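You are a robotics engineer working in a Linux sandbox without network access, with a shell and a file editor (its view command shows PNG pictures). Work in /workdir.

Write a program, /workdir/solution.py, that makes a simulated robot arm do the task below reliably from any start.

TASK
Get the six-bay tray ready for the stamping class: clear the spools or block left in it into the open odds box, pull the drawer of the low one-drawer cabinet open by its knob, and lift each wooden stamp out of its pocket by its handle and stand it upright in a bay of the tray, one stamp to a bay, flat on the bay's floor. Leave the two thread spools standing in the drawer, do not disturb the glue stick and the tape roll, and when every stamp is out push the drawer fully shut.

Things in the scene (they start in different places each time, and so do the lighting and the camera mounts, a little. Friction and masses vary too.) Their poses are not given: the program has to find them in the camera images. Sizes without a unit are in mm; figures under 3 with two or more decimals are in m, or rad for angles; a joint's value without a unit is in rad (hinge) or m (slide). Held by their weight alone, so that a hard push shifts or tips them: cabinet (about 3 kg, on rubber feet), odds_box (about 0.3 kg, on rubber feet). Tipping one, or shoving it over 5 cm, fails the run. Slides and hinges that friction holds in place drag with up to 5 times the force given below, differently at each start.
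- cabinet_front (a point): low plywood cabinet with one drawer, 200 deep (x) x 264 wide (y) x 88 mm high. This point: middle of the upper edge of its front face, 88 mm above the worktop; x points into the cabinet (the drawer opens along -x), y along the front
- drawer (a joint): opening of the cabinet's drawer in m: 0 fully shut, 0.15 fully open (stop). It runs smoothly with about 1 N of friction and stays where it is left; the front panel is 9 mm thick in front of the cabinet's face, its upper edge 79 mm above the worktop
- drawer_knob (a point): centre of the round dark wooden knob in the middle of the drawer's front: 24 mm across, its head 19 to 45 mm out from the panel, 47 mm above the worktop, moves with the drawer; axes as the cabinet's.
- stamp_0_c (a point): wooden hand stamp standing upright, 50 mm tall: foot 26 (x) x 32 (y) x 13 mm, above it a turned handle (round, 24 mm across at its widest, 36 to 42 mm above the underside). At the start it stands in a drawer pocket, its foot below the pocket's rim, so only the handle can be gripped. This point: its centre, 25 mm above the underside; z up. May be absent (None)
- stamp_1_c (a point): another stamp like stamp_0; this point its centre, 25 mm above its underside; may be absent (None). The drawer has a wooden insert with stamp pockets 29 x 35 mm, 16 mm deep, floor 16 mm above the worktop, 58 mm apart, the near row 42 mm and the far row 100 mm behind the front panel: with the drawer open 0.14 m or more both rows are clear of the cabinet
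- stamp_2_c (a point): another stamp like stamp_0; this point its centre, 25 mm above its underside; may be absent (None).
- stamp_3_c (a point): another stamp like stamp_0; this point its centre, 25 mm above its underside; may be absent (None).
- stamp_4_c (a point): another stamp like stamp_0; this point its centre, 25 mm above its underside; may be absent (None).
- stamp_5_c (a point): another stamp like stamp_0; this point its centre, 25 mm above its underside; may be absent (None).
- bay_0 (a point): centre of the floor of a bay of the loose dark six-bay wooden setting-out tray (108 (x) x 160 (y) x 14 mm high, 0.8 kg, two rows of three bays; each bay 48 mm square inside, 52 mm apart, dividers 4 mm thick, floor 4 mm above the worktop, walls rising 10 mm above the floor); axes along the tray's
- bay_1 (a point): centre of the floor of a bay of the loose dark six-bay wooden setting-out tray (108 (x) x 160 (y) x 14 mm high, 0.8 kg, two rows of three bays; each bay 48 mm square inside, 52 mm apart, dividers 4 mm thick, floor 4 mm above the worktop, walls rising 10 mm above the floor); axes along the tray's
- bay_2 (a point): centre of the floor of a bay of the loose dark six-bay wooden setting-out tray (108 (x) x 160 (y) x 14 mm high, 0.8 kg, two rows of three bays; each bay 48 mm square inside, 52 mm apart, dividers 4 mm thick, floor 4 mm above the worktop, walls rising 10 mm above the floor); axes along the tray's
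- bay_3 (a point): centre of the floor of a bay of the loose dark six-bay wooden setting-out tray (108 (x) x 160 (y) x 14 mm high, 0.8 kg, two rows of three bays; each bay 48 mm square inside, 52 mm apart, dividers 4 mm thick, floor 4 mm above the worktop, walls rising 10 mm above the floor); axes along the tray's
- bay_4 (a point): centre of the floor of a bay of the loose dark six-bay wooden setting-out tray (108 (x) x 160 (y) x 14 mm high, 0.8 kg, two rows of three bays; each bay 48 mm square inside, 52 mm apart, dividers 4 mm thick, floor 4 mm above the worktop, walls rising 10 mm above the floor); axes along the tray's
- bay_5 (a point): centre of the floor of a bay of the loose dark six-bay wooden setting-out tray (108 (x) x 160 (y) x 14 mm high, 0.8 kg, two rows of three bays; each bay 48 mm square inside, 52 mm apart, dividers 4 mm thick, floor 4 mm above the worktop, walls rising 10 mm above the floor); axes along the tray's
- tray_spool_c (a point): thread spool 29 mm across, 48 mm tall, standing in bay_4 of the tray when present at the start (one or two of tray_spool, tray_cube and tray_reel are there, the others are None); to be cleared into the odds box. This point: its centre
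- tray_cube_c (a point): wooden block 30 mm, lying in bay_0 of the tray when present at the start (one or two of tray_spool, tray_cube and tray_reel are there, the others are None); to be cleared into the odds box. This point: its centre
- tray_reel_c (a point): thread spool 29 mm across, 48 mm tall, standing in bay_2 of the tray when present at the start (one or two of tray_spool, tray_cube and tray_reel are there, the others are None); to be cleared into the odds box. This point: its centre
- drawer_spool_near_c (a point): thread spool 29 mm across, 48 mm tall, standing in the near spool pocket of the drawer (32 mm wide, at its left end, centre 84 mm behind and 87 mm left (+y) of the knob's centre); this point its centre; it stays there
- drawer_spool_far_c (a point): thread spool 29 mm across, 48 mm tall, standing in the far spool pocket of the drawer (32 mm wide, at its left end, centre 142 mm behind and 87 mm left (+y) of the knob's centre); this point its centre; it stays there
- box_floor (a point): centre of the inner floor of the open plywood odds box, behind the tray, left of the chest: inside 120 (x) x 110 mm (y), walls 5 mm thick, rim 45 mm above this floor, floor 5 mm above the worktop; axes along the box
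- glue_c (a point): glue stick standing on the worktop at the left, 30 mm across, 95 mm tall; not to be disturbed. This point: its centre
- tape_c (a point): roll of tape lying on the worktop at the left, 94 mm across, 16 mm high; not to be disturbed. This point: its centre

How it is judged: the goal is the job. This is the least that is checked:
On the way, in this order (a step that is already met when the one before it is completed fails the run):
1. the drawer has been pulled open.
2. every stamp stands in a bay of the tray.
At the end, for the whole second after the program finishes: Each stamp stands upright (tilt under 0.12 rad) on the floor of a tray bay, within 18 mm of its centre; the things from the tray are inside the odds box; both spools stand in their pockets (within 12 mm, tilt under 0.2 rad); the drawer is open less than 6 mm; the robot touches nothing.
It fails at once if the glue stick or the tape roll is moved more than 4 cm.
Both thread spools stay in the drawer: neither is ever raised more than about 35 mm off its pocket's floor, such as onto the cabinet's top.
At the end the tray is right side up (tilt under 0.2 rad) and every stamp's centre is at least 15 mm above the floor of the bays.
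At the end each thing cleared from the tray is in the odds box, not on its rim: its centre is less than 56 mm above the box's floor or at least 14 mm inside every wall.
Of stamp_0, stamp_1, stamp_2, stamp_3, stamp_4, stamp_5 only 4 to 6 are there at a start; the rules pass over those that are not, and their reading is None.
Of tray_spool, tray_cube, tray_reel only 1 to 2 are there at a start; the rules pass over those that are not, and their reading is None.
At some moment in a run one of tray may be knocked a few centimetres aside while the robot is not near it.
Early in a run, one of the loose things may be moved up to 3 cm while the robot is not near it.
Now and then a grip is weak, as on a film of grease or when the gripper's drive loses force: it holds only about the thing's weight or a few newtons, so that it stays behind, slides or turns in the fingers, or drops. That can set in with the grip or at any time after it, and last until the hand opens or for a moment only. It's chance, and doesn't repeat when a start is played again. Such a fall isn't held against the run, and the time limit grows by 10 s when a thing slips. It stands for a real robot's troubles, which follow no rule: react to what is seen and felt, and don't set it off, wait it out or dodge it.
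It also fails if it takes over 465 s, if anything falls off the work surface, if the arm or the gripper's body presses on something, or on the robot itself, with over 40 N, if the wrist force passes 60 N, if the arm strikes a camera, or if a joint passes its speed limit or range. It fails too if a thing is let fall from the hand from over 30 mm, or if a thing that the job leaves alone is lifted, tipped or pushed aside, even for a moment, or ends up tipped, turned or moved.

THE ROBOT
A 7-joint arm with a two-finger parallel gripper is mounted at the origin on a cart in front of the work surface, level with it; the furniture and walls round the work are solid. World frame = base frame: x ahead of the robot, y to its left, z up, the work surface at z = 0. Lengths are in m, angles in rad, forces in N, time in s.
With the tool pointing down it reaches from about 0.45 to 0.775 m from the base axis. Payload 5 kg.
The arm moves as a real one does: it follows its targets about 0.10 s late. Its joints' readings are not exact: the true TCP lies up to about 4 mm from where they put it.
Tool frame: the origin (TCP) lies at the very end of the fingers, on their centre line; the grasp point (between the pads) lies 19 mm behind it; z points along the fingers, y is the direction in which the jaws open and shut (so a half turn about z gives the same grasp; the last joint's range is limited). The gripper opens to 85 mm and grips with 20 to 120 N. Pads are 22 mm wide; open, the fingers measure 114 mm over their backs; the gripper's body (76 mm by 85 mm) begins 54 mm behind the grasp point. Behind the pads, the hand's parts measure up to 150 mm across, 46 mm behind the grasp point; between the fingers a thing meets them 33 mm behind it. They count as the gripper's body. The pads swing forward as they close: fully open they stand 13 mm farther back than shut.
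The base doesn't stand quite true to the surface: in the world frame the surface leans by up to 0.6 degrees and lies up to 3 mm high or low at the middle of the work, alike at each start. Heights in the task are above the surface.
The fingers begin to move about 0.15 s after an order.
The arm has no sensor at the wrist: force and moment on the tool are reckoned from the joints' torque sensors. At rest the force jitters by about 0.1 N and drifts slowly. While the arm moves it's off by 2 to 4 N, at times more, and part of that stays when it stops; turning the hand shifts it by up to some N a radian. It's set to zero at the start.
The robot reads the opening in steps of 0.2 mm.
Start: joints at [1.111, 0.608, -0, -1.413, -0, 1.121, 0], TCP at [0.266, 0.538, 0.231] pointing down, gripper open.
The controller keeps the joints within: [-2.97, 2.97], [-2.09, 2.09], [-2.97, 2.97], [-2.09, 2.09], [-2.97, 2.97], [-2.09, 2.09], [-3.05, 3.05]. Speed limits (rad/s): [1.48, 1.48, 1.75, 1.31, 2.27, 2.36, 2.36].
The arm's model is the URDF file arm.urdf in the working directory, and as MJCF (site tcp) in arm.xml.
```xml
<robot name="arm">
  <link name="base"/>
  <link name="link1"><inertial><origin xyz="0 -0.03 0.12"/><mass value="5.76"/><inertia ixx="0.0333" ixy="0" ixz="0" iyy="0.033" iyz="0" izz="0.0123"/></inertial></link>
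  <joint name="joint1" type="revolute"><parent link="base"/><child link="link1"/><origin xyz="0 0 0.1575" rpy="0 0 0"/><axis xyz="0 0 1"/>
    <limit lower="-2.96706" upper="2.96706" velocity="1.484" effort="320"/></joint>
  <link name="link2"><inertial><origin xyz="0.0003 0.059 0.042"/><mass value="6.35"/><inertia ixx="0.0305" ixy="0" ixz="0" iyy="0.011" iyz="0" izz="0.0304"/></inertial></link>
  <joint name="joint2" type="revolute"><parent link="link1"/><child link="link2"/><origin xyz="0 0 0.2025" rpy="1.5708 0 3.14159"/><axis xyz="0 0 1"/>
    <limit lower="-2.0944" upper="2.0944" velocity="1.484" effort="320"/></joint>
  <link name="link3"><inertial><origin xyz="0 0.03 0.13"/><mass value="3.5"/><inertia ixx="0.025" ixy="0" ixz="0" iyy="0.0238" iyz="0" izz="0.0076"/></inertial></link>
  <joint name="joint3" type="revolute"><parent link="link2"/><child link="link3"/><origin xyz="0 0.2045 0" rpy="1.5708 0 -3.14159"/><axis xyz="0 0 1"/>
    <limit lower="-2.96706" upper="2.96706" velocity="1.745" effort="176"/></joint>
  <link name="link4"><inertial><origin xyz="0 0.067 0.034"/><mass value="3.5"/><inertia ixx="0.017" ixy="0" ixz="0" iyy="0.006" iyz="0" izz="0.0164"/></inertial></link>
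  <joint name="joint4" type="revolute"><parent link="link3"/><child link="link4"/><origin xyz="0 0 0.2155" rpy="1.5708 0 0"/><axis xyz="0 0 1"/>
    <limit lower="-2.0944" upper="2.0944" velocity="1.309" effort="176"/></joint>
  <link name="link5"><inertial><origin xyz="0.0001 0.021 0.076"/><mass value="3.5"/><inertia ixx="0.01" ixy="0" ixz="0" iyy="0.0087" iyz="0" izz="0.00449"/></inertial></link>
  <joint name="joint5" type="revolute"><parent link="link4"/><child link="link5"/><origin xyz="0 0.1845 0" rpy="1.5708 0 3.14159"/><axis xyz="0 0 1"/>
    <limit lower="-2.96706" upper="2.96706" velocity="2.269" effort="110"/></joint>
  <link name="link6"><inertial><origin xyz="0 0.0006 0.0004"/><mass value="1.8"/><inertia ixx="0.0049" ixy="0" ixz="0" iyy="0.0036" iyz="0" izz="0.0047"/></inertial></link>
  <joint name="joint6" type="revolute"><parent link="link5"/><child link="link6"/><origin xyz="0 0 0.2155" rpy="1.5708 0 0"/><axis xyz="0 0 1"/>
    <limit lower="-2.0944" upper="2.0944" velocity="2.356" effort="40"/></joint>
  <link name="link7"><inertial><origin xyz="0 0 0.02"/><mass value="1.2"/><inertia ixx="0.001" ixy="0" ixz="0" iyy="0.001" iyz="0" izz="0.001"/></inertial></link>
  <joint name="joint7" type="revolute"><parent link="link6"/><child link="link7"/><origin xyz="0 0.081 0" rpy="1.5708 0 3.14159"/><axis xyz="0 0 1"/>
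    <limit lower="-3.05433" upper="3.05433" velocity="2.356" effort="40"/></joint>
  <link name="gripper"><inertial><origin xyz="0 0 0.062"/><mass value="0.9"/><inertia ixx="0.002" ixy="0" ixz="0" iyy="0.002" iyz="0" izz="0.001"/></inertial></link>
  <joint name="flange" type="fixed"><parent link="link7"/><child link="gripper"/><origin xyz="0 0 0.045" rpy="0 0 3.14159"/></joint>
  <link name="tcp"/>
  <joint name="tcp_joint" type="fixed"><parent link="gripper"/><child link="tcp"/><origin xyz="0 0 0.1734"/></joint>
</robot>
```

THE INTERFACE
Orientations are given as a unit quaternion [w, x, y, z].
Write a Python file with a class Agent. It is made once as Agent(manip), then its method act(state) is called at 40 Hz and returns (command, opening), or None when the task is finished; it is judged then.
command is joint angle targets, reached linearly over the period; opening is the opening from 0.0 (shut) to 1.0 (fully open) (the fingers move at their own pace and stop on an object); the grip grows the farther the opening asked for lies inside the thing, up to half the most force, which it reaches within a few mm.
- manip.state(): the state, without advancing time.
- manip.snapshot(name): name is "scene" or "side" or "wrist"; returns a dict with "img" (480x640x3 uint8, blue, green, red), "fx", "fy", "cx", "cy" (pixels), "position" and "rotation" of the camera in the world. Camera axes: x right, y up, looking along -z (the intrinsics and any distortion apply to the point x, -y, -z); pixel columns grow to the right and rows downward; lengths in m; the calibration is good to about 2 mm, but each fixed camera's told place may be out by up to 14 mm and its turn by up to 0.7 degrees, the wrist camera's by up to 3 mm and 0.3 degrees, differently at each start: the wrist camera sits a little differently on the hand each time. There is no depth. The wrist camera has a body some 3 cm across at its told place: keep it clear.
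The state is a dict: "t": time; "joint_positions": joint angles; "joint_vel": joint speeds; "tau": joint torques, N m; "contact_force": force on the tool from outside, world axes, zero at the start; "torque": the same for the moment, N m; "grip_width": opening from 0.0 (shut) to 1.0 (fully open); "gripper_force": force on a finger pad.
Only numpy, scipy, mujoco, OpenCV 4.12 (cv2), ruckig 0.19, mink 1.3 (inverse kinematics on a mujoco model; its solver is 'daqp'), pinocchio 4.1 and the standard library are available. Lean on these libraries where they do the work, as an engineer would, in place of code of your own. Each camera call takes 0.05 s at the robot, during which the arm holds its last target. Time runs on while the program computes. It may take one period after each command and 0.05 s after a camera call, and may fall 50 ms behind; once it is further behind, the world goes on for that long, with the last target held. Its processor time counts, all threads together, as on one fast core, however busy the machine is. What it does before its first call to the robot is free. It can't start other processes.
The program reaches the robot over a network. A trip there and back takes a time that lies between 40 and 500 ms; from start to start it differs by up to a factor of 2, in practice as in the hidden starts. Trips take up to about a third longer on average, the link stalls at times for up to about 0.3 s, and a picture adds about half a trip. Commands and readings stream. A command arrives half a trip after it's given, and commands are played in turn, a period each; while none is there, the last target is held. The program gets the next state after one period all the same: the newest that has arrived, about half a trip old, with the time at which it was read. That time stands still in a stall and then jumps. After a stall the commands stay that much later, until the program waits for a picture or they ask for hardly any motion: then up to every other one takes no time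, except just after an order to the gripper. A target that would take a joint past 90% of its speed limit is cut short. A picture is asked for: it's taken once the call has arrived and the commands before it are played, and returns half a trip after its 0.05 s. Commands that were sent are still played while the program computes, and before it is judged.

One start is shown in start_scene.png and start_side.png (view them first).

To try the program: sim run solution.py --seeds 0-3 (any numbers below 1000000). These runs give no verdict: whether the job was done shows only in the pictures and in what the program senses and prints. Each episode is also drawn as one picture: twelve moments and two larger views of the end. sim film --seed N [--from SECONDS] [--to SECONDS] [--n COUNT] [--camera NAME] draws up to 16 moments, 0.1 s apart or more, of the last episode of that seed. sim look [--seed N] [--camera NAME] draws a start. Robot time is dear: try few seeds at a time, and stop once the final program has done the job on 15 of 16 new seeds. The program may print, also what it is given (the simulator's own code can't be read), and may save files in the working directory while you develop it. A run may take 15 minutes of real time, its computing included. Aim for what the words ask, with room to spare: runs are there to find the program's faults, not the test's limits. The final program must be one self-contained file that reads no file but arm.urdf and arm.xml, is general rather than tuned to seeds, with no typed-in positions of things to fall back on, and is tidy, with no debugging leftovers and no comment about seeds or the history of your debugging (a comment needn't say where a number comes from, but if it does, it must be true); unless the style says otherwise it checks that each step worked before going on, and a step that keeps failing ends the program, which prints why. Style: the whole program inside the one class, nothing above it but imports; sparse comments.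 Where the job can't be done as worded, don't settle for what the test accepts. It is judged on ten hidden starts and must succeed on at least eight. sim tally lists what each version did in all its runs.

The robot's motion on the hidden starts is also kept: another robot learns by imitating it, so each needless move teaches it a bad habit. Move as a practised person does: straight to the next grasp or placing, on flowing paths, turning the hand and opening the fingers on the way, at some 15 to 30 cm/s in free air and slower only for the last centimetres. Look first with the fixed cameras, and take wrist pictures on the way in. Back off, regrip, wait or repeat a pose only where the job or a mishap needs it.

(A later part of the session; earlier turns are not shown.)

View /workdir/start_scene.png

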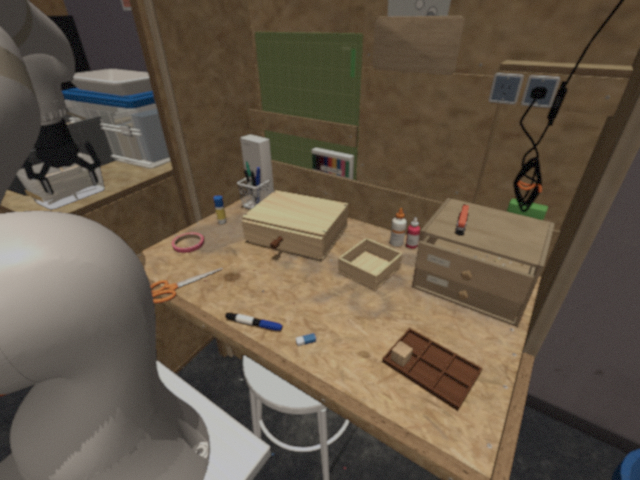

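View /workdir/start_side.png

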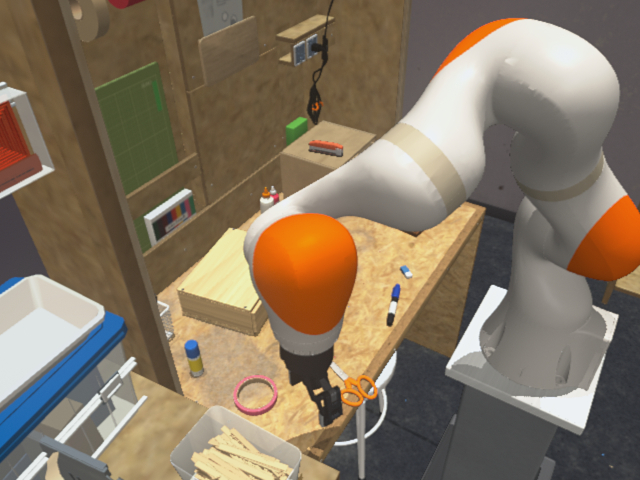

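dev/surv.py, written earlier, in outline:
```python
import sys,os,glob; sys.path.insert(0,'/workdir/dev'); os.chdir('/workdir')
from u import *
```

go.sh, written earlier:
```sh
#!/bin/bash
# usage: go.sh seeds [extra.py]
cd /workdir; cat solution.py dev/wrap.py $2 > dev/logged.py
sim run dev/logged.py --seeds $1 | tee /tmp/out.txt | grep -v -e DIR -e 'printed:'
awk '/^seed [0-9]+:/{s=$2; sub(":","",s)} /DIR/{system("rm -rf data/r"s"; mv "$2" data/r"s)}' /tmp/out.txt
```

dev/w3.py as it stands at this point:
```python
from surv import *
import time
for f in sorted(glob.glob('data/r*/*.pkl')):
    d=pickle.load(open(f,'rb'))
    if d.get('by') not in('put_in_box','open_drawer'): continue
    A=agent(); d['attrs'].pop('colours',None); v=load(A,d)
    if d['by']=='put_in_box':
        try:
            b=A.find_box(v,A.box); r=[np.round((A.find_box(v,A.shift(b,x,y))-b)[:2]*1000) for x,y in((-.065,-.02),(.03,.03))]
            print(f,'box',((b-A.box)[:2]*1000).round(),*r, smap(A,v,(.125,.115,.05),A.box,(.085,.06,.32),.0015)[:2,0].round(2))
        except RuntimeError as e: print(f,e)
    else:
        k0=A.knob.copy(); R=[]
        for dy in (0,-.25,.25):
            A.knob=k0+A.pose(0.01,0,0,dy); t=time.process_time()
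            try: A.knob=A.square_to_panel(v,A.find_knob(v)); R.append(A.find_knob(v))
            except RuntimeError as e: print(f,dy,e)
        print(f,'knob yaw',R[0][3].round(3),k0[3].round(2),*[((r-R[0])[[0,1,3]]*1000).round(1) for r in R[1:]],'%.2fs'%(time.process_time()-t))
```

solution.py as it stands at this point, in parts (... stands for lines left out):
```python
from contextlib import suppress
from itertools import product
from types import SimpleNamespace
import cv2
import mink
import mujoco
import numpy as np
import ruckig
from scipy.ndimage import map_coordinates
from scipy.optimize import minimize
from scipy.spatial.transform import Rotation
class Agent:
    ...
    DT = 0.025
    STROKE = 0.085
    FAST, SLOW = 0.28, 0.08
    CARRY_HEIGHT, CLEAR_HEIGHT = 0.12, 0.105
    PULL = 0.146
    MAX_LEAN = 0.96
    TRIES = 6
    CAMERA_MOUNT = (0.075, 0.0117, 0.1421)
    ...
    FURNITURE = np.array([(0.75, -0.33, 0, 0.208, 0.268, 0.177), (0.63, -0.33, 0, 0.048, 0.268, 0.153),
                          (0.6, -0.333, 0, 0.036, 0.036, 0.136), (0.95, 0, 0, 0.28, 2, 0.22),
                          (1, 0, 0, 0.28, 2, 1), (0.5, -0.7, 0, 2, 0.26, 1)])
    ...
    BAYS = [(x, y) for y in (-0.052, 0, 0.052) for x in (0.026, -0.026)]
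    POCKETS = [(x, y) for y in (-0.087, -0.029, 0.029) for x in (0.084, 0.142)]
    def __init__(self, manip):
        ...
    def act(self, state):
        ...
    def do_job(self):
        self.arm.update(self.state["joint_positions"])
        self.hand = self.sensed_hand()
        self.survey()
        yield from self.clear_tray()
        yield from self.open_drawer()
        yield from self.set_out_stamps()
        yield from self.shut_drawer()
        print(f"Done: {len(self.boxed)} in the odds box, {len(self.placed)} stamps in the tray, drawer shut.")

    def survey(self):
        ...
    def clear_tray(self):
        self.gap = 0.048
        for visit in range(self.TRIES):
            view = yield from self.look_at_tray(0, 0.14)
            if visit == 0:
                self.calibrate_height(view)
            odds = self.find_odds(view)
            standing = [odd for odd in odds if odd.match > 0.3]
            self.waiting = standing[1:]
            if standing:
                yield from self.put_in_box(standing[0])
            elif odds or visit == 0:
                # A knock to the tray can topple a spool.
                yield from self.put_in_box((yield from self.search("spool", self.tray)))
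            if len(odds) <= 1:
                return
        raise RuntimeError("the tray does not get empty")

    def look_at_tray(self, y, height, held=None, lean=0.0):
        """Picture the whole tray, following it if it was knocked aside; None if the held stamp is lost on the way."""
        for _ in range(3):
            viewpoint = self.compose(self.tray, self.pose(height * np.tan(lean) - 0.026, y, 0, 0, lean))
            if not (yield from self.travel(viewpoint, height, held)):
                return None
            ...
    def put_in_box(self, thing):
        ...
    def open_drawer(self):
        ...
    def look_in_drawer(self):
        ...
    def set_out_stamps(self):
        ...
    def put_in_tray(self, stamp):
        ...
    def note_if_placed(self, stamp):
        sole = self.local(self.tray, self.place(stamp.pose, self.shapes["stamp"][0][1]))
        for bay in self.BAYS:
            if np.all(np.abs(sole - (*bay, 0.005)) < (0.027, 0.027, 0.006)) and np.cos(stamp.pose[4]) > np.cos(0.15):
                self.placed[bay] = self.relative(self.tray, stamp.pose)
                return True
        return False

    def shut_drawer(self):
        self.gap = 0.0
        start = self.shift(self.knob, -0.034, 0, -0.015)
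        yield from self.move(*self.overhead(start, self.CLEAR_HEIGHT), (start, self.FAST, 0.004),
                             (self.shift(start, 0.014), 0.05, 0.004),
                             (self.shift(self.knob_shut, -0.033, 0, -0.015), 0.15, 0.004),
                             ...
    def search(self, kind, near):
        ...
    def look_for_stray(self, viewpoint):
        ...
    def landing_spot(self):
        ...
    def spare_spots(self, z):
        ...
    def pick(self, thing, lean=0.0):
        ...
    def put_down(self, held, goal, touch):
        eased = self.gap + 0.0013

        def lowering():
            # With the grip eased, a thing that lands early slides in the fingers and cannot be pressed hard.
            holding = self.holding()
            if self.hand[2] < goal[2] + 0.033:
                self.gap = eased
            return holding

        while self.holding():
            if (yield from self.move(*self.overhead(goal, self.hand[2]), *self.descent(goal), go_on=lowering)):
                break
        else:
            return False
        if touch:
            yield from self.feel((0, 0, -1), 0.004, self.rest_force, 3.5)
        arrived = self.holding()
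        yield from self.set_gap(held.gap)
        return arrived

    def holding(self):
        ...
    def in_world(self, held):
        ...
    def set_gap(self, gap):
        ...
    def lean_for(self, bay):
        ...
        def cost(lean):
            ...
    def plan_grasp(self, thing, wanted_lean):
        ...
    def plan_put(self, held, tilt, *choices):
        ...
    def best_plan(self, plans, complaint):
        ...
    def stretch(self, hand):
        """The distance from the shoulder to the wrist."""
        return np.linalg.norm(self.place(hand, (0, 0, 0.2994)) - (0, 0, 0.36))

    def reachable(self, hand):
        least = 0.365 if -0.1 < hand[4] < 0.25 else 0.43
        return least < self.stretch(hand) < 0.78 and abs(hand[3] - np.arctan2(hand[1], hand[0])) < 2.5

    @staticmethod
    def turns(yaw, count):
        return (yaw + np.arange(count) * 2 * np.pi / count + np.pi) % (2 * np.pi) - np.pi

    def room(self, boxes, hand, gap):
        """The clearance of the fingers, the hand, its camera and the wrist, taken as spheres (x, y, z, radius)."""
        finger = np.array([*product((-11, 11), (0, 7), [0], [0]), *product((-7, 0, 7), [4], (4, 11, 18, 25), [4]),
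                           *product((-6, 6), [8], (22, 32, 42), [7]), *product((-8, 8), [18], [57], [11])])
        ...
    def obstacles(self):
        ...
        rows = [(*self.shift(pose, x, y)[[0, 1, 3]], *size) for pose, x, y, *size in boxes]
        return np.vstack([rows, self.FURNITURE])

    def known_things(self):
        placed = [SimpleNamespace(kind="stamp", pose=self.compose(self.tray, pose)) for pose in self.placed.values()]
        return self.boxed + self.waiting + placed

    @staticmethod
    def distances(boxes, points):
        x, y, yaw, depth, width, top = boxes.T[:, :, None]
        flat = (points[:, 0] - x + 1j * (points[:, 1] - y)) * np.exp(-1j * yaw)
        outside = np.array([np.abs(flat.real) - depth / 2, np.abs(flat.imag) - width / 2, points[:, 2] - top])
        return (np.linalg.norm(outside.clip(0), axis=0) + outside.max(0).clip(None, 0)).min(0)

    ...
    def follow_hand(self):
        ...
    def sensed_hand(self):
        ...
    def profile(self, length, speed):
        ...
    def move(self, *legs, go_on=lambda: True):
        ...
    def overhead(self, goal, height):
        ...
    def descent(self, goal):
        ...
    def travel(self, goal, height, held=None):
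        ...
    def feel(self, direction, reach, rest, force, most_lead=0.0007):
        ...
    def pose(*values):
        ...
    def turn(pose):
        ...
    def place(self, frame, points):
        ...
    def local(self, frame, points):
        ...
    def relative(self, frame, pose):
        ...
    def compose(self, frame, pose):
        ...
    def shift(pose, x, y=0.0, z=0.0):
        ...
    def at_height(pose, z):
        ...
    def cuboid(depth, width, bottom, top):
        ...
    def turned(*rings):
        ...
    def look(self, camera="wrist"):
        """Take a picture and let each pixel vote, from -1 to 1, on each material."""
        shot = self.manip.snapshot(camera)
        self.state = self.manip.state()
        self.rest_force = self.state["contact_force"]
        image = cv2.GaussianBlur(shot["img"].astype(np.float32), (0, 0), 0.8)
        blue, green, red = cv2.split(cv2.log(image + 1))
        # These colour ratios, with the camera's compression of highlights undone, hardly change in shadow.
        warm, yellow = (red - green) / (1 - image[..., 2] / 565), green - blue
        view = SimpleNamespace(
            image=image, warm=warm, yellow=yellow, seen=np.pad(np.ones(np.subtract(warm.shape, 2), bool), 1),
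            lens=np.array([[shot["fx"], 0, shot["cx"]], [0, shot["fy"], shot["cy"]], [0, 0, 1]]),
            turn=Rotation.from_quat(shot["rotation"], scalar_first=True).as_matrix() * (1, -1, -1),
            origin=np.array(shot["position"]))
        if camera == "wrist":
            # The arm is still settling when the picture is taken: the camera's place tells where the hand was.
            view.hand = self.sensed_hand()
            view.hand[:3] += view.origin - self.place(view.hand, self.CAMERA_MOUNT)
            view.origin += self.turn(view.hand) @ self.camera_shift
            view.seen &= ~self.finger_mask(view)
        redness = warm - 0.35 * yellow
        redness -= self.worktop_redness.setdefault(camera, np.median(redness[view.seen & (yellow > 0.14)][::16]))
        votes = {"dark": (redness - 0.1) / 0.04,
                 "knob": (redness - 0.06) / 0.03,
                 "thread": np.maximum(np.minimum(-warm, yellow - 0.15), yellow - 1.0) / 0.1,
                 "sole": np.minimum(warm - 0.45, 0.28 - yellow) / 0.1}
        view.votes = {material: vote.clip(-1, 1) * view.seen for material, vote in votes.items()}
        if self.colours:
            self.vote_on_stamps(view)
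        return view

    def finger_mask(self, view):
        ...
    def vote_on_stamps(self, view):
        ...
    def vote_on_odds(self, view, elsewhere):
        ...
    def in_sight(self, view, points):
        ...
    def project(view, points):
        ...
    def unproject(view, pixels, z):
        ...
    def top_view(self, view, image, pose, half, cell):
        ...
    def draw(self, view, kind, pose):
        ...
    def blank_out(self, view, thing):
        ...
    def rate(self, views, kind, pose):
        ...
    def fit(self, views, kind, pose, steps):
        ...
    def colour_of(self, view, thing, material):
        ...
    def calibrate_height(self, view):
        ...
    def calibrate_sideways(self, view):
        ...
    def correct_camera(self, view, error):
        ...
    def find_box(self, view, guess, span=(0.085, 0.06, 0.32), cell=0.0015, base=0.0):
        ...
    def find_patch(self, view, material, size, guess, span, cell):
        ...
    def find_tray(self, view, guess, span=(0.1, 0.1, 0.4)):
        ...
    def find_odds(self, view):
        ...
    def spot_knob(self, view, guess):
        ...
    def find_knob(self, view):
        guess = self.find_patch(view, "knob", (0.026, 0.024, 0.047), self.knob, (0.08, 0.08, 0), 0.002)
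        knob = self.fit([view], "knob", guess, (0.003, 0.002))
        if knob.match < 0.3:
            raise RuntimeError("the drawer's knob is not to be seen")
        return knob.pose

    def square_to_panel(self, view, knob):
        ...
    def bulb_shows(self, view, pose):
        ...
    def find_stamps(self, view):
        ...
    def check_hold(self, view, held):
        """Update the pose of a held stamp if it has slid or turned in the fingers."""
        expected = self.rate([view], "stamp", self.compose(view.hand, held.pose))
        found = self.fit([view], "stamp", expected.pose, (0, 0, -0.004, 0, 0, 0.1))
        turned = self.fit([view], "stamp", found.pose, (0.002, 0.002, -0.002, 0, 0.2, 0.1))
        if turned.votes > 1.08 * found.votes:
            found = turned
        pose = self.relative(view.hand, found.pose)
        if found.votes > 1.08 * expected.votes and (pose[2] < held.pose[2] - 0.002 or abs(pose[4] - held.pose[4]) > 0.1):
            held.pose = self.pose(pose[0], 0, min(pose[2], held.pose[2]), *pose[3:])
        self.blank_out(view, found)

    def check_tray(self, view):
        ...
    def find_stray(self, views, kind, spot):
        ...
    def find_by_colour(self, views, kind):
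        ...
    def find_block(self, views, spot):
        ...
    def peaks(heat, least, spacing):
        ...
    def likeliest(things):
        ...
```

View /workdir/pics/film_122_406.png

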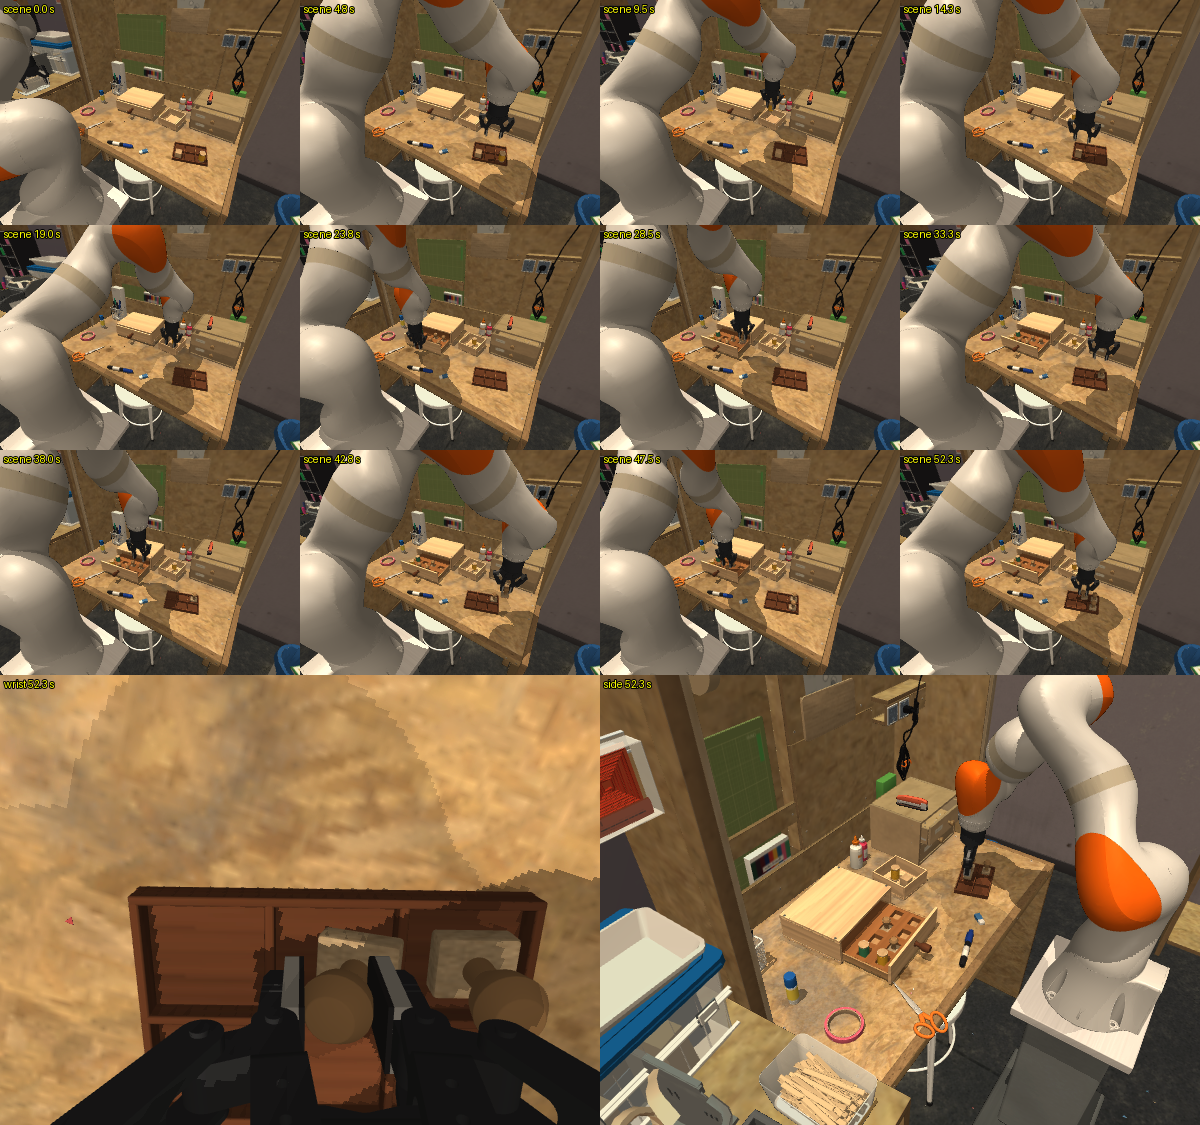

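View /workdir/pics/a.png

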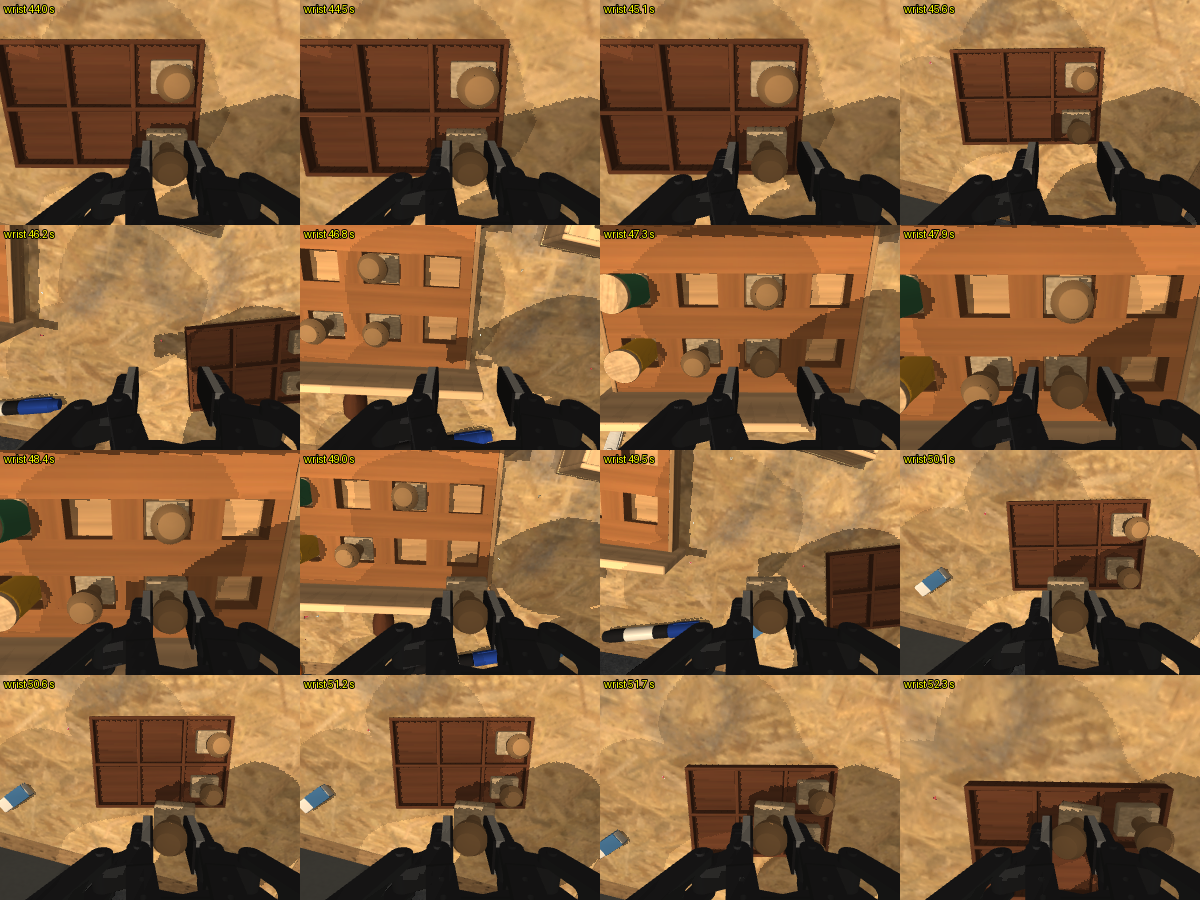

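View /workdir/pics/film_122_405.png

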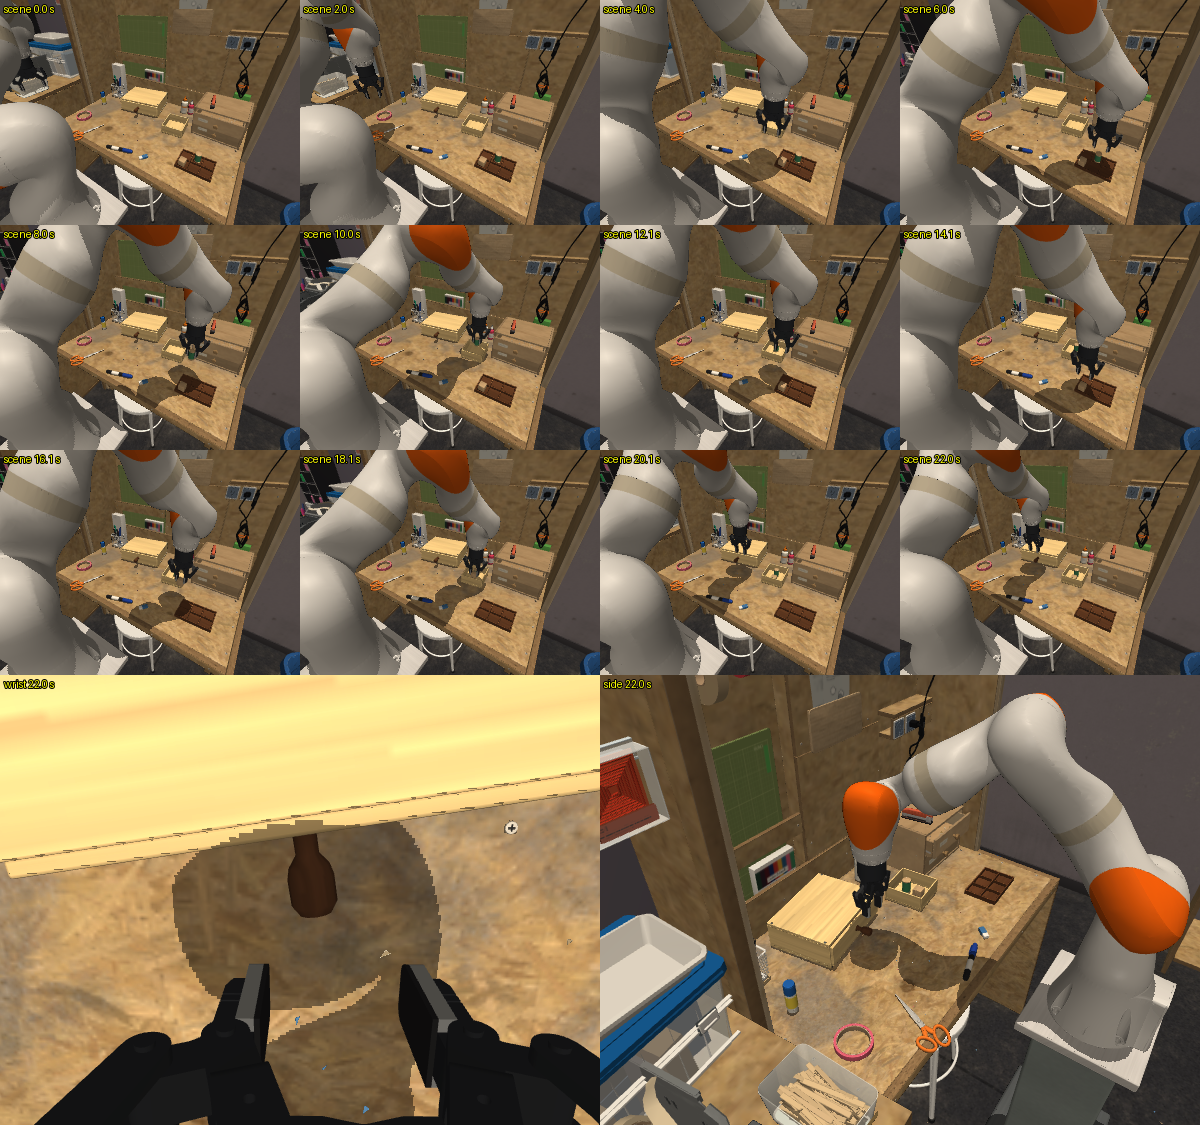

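```bash
cd /workdir && python - <<'E'
import subprocess,cv2,numpy as np
ims=[]
for t in (49.9,50.3,50.6,51.2,51.9,52.05,52.17,52.28):
    o=subprocess.run(f'sim film --seed 406 --from {t} --to {t} --n 1 --camera wrist',shell=True,capture_output=True,text=True); im=cv2.imread(o.stdout.split()[-1]); H,W=im.shape[:2]
    if t==49.9: print(im.shape)
    c=cv2.resize(im[int(H*.48):int(H*.92),int(W*.38):int(W*.75)],(480,430)); cv2.putText(c,str(t),(5,25),0,.8,(0,255,255)); ims.append(c)
cv2.imwrite('pics/a.png',np.vstack([np.hstack(ims[:4]),np.hstack(ims[4:])]))
E
dev/go.sh 405; tail -5 data/r405/log.txt; cd dev; python - <<'E'
from surv import *
ims=[]
for n in (1,5):
    d=pic(405,n); A=agent(); v=load(A,d); print(A.worktop_redness); r=v.warm-.35*v.yellow-A.worktop_redness['wrist']; ims+=[d['img'],cv2.applyColorMap(((r+.1)*600).clip(0,255).astype(np.uint8),cv2.COLORMAP_JET)]
mont(ims,2,1)
E
```

View /workdir/pics/a.png

View /workdir/pics/m.png

```text
(450, 1200, 3)
seed 405: ran (22.04 s, 0.17 s of it while the program computed)
  peaks (forces smoothed over 0.04 s; joint_speed as a share of its limit): {'wrist_N': 8.55, 'joint_speed': 0.57}
    Giving up: the drawer's knob is not to be seen
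seed 405 drawn, picture: /workdir/pics/film_123_405.png
1 run
18.15 put_down 
20.01 travel ('', 0.0, 46.0)
20.01 pic 5 wrist open_drawer
20.57 correct_camera [0.0031 0.0014 0.0042]
20.57 fit knob [0.6126 0.1519 0.047  0.     0.     0.    ] v=488 m=0.15 a=3269
{'scene': np.float32(0.11900379), 'wrist': np.float32(0.115373224)}
{'scene': np.float32(0.11900379), 'wrist': np.float32(0.115373224)}
```

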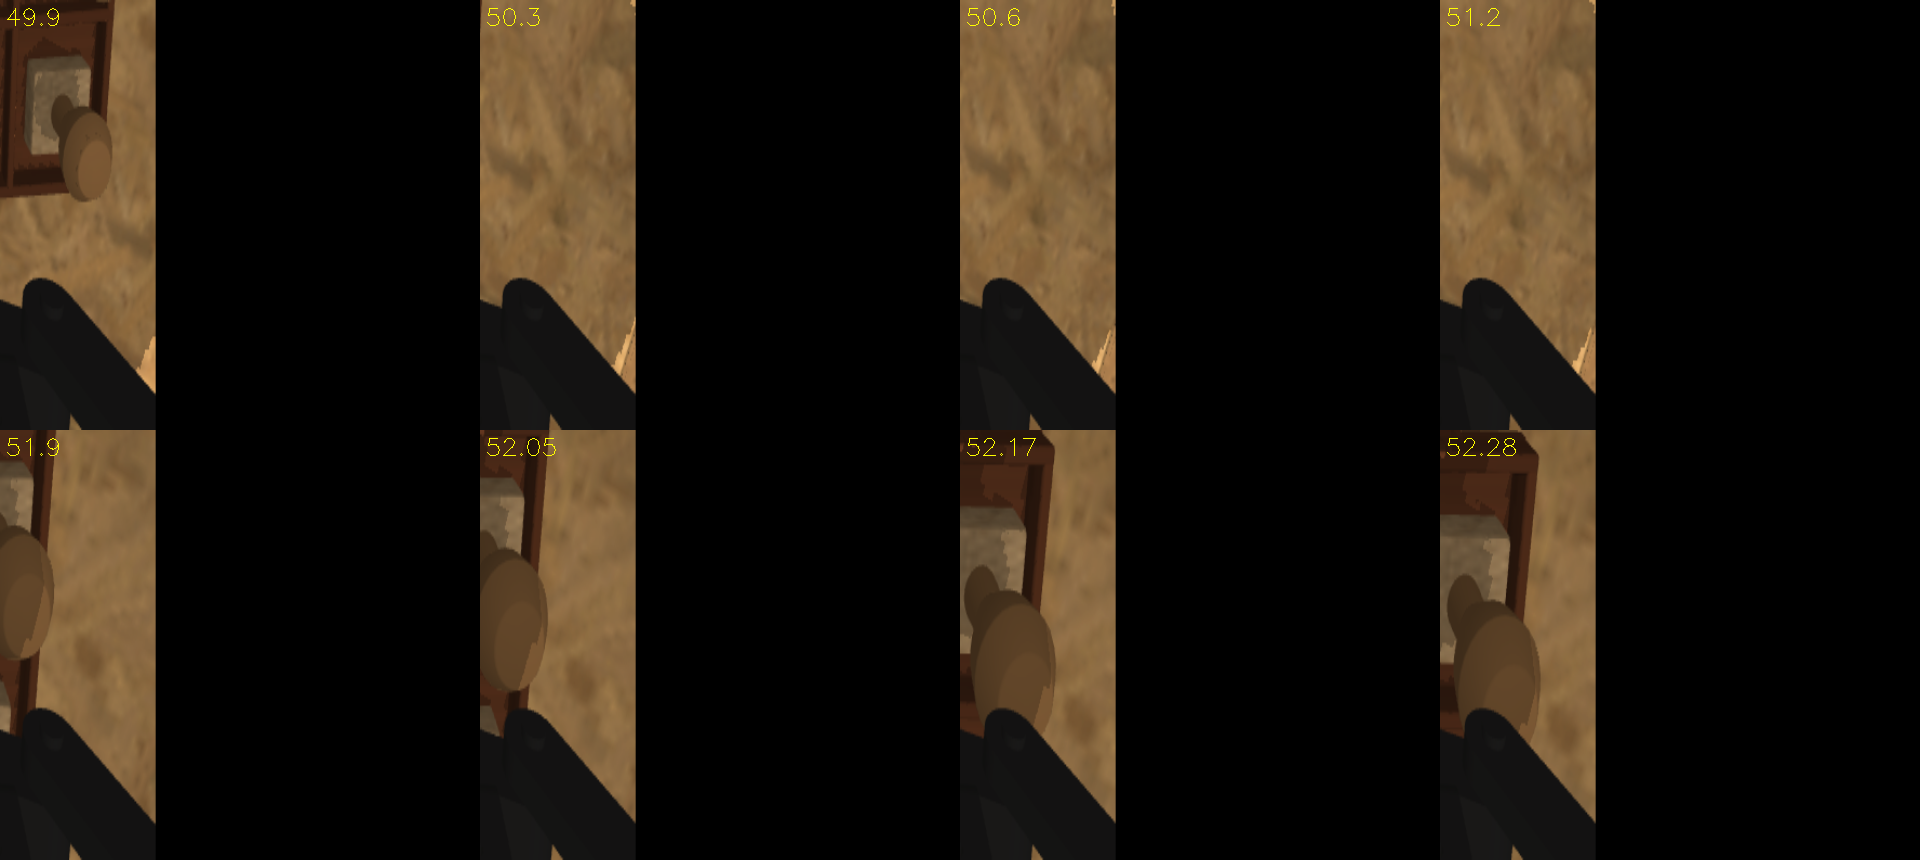

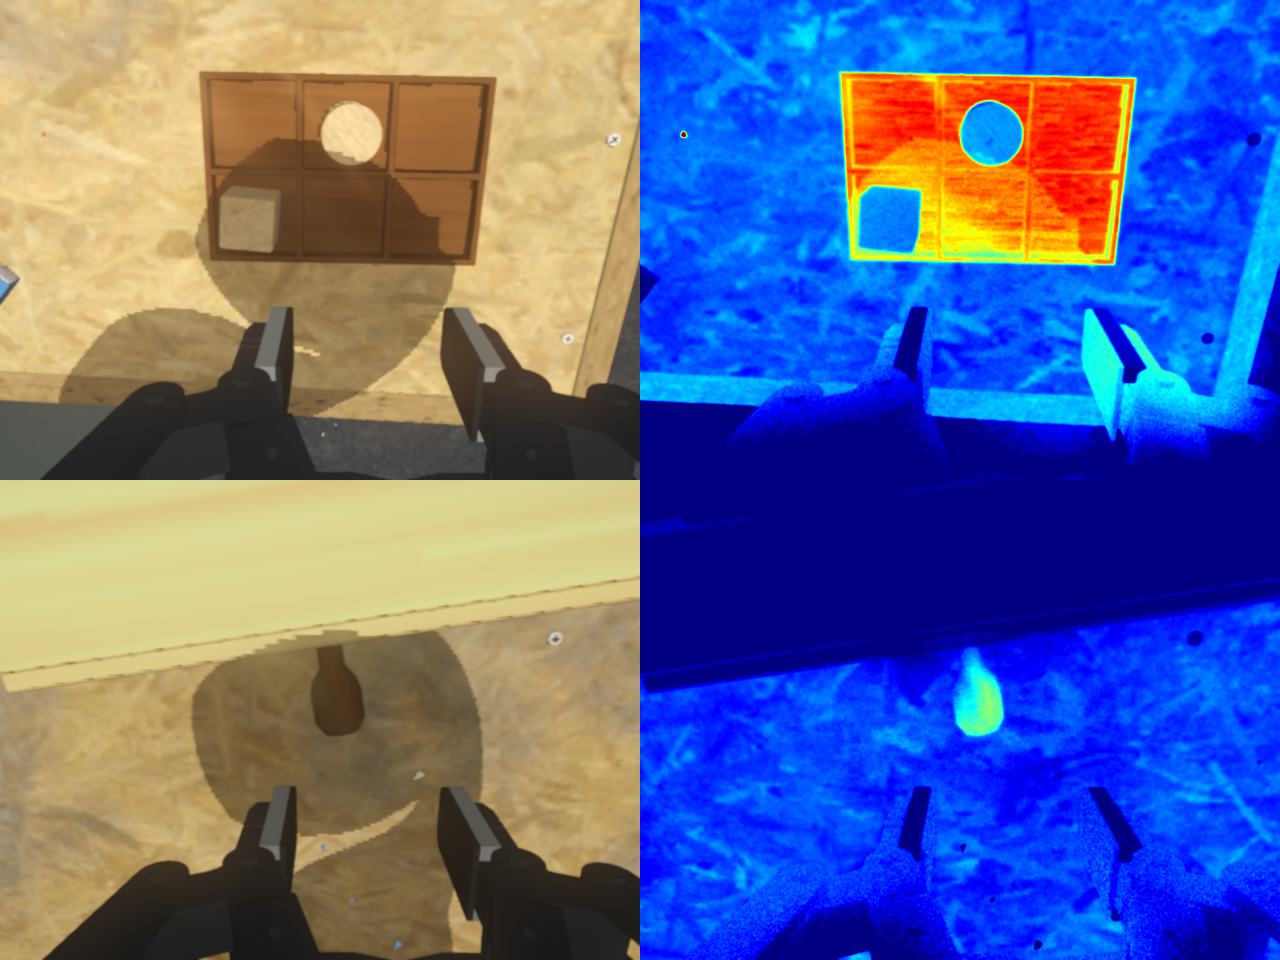

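```bash
cd /workdir && python - <<'E'
import subprocess,cv2,numpy as np
ims=[]
for t in (49.9,50.3,50.6,51.2,51.9,52.05,52.17,52.28):
    o=subprocess.run(f'sim film --seed 406 --from {t} --to {t} --n 1 --camera wrist',shell=True,capture_output=True,text=True); im=cv2.imread(o.stdout.split()[-1])[:,:600]; H,W=im.shape[:2]
    c=cv2.resize(im[int(H*.48):int(H*.92),int(W*.38):int(W*.75)],(480,430)); cv2.putText(c,str(t),(5,25),0,.8,(0,255,255)); ims.append(cv2.convertScaleAbs(c,alpha=1.6))
cv2.imwrite('pics/a.png',np.vstack([np.hstack(ims[:4]),np.hstack(ims[4:])]))
E
cd dev; cat > tr.py <<'E'
from surv import *
R={}
for f in sorted(glob.glob('data/r*/*.pkl')):
    d=pickle.load(open(f,'rb'))
    if d.get('by')!='look_at_tray': continue
    d['attrs']['colours']={}
    A=agent(); v=load(A,d)
    try: t=A.tray=A.find_tray(v,A.tray)
    except RuntimeError: continue
    r=v.warm-.35*v.yellow-A.worktop_redness['wrist']; s=f.split('/')[1]
    lo=[];hi=[]
    for b in A.BAYS:
        fl=A.shift(t,*b,.004)
        if not A.in_sight(v,fl[:3]): continue
        x=A.top_view(v,r,fl,(15,18),.001)
        if b in A.placed and isinstance(A.placed[b],np.ndarray):
            p=A.compose(t,A.placed[b]); hi.append(np.median(A.top_view(v,r,p,(5,5),.001)))
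        elif np.percentile(x,1)>.05: lo.append(np.percentile(x,10))
    R.setdefault(s,[[],[]]); R[s][0]+=lo; R[s][1]+=hi
for s,(lo,hi) in R.items(): print(s,np.sort(lo)[:2].round(3),np.median(lo).round(3),'handle',np.sort(hi)[-3:].round(3),np.median(hi).round(3) if hi else '')
E
python tr.py
```

View /workdir/pics/a.png

```text
r1 [0.226 0.228] 0.25 handle [0.044] 0.044
r100 [0.266 0.271] 0.3 handle [0.049 0.049 0.049] 0.046
r110 [0.302 0.302] 0.31 handle [0.051 0.051 0.052] 0.051
r111 [0.21  0.218] 0.238 handle [0.05  0.051 0.052] 0.047
r12 [0.226 0.228] 0.232 handle [0.05 0.05 0.05] 0.049
r14 [0.155 0.164] 0.2 handle [] 
r15 [0.245 0.245] 0.286 handle [0.046 0.046 0.047] 0.044
r16 [0.23 0.24] 0.276 handle [0.051 0.051 0.055] 0.049
r17 [0.251 0.254] 0.268 handle [0.049 0.05  0.05 ] 0.049
r18 [0.241 0.248] 0.252 handle [] 
r19 [0.249 0.269] 0.297 handle [0.05  0.05  0.052] 0.05
r2 [0.274 0.289] 0.304 handle [0.051 0.052 0.052] 0.05
r20 [0.175 0.178] 0.21 handle [0.045 0.045 0.045] 0.044
r205 [0.284 0.289] 0.301 handle [0.049 0.049 0.049] 0.048
r21 [0.266 0.276] 0.307 handle [0.054 0.054 0.054] 0.053
r22 [0.266 0.27 ] 0.286 handle [0.054 0.054 0.054] 0.052
r23 [0.283 0.283] 0.302 handle [0.051 0.053 0.057] 0.05
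r3 [0.236 0.236] 0.244 handle [0.052 0.052 0.052] 0.044
r301 [0.212 0.225] 0.27 handle [0.052 0.053 0.056] 0.051
r307 [0.325 0.326] 0.333 handle [0.05  0.051 0.051] 0.05
r405 [0.17  0.176] 0.223 handle [] 
r6 [0.242 0.244] 0.255 handle [0.054 0.055 0.056] 0.053
r7 [0.249 0.253] 0.272 handle [0.051 0.052 0.052] 0.05
r8 [0.315 0.318] 0.346 handle [0.059 0.059 0.059] 0.058
```

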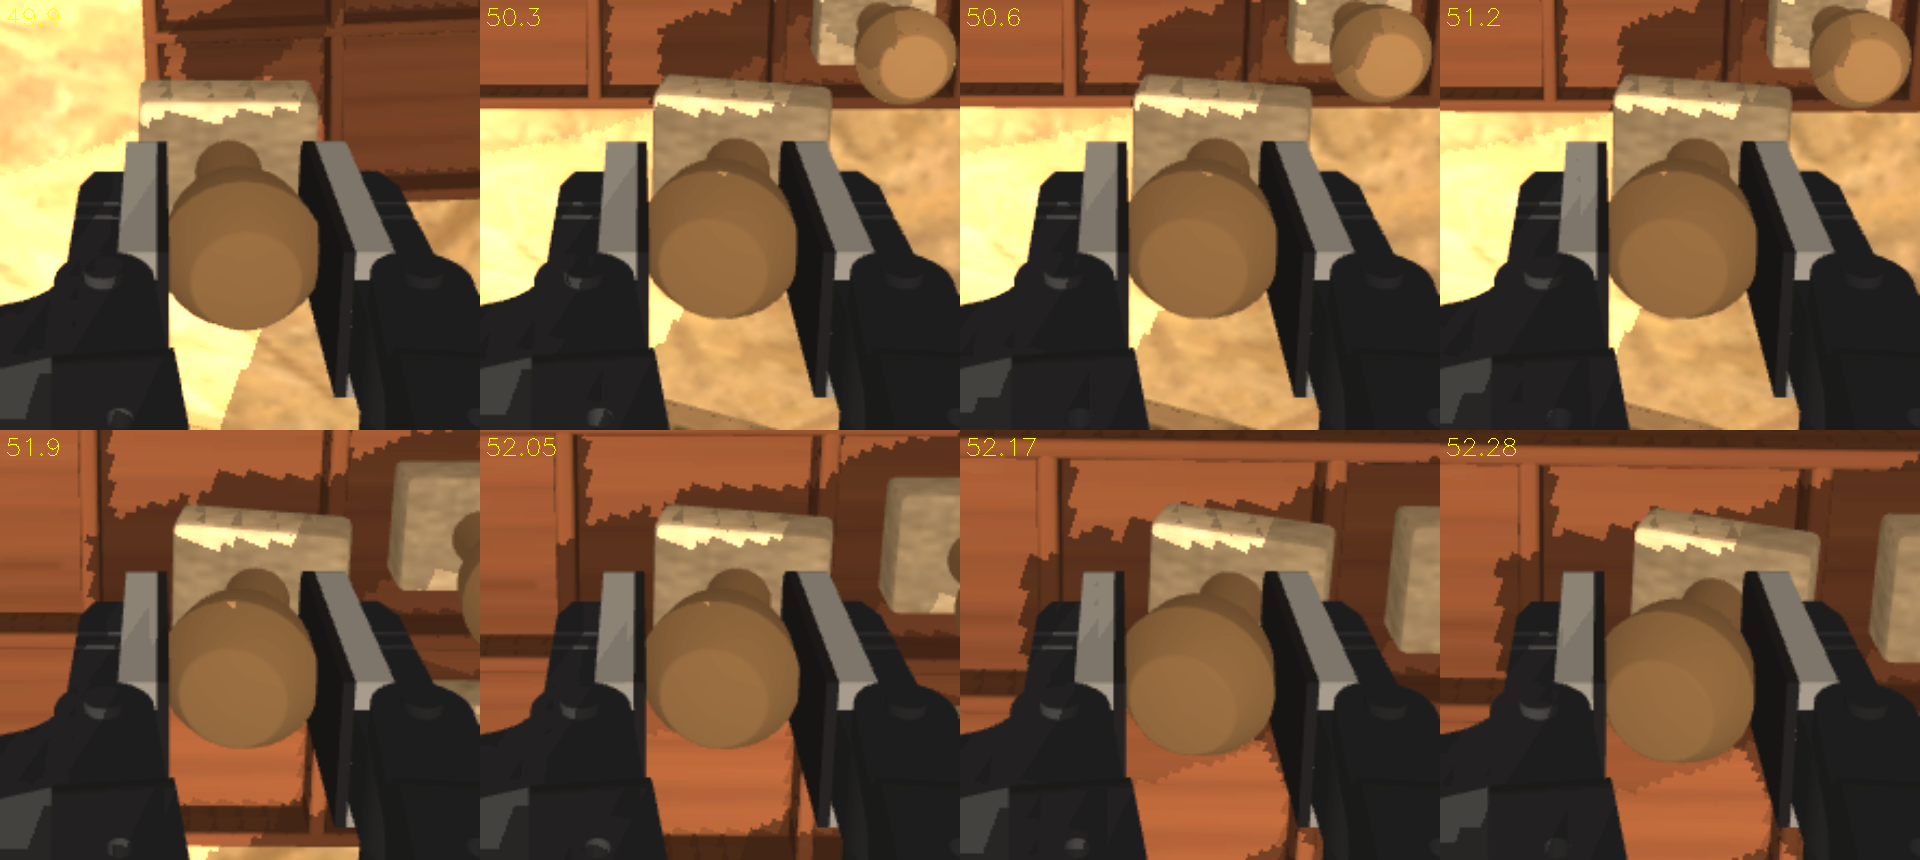

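```bash
cd /workdir && cp solution.py dev/v25.py && python - <<'E'
s=open('solution.py').read()
def rep(a,b):
    global s
    assert s.count(a)==1,a
    s=s.replace(a,b)
rep("""        knob = self.fit([view], "knob", guess, (0.003, 0.002))
        if knob.match < 0.3:
""","""        # Glare from the cabinet's top can wash out the knob's colour: compare it with what lies round it.
        window, masks = self.draw(view, "knob", guess)
        inside, outside = (np.median(view.redness[window][mask]) for mask in (masks["knob"], ~masks["knob"]))
        view.votes["knob"] = ((view.redness - min(0.06, 0.35 * inside + 0.65 * outside)) / 0.02).clip(-1, 1) * view.seen
        knob = self.fit([view], "knob", guess, (0.003, 0.002))
        if not (inside - outside > 0.04 and knob.match > 0.3):
""")
rep("""        redness = warm - 0.35 * yellow
""","""        redness = view.redness = warm - 0.35 * yellow
""")
rep("""        self.blank_out(view, found)

""",'''        # Rolled towards one pad, it has to be set down so that its foot is in the middle of the bay.
        rolled = {roll: self.rate([view], "stamp", self.rolled(found.pose, roll * self.turn(view.hand)[:, 0]))
                  for roll in np.outer((-1, 1), np.arange(0.1, 0.4, 0.05)).flat}
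        roll = max(rolled, key=lambda roll: rolled[roll].votes)
        if rolled[roll].votes > 1.03 * found.votes:
            found, held.pose[1] = rolled[roll], 0.037 * roll * np.cos(held.pose[4])
        self.blank_out(view, found)

''')
rep("""    @staticmethod
    def shift(""","""    def rolled(self, pose, rotation):
        return np.r_[pose[:3], (Rotation.from_rotvec(rotation) * Rotation.from_euler("ZYZ", pose[3:])).as_euler("ZYZ")]

    @staticmethod
    def shift(""".replace("    def rolled(self, pose","    @staticmethod\n    def rolled(pose"))
rep("eased = self.gap + 0.0013","eased = self.gap + 0.0019")
open('solution.py','w').write(s)
E
cd dev; cat > ro.py <<'E'
from surv import *
from types import SimpleNamespace as S
import v25
col={}
for f in sorted(glob.glob('data/r*/*.pkl')):
    d=pickle.load(open(f,'rb')); s=f.split('/')[1]
    if d.get('by') in('open_drawer','shut_drawer'):
        d['attrs']['colours']={}; A=agent(); v=load(A,d); B=v25.Agent(A.manip); w=load(B,d)
        try: o=B.find_knob(w)
        except RuntimeError: o=np.nan
        k=A.find_knob(v); m=A.rate([v],'knob',k).match
        if m<.85 or not np.abs(k-o).max()<.0006: print(f,'knob',round(m,2),((k-o)[:2]*1000).round(1))
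    if d.get('by')!='look_at_tray' or d['st']['gripper_force']<15 or abs(d['attrs']['gap']-.0216)>1e-4: continue
    c=d['attrs'].get('colours',{}); c.pop('odd',0)
    if 'foot' not in c or int(s[1:]) in(6,7,8,10,11,12,13,14,15,16,17,19): continue
    A=agent(); v=load(A,d); hp=A.pose(0,0,.018 if abs(v.hand[4])<.1 else .016,0,-v.hand[4])
    e=A.fit([v],'stamp',A.compose(v.hand,hp),(0,0,-.004,0,0,.1))
    rs=np.array([-.3,-.15,-.1,-.05,.001,.05,.1,.15,.3])
    V=np.array([A.rate([v],'stamp',A.rolled(e.pose,r*A.turn(v.hand)[:,0])).votes for r in rs])
    h=S(pose=hp.copy()); A.check_hold(v,h)
    print(f[5:-4],int(V[4]),(V-V[4]).round().astype(int),(h.pose-hp).round(3) if np.abs(h.pose-hp).max()>0 else '')
E
python ro.py
```

```text
r1/011 5634 [-1119  -589  -383  -169     0  -173  -397  -644 -1170] 
r1/012 5532 [ -957  -430  -253  -114     0  -182  -405  -643 -1154] 
data/r10/012.pkl knob 0.73 [0. 0.]
Traceback (most recent call last):
  File "/workdir/dev/ro.py", line 11, in <module>
    k=A.find_knob(v); m=A.rate([v],'knob',k).match
  File "/workdir/solution.py", line 846, in find_knob
    raise RuntimeError("the drawer's knob is not to be seen")
RuntimeError: the drawer's knob is not to be seen
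```

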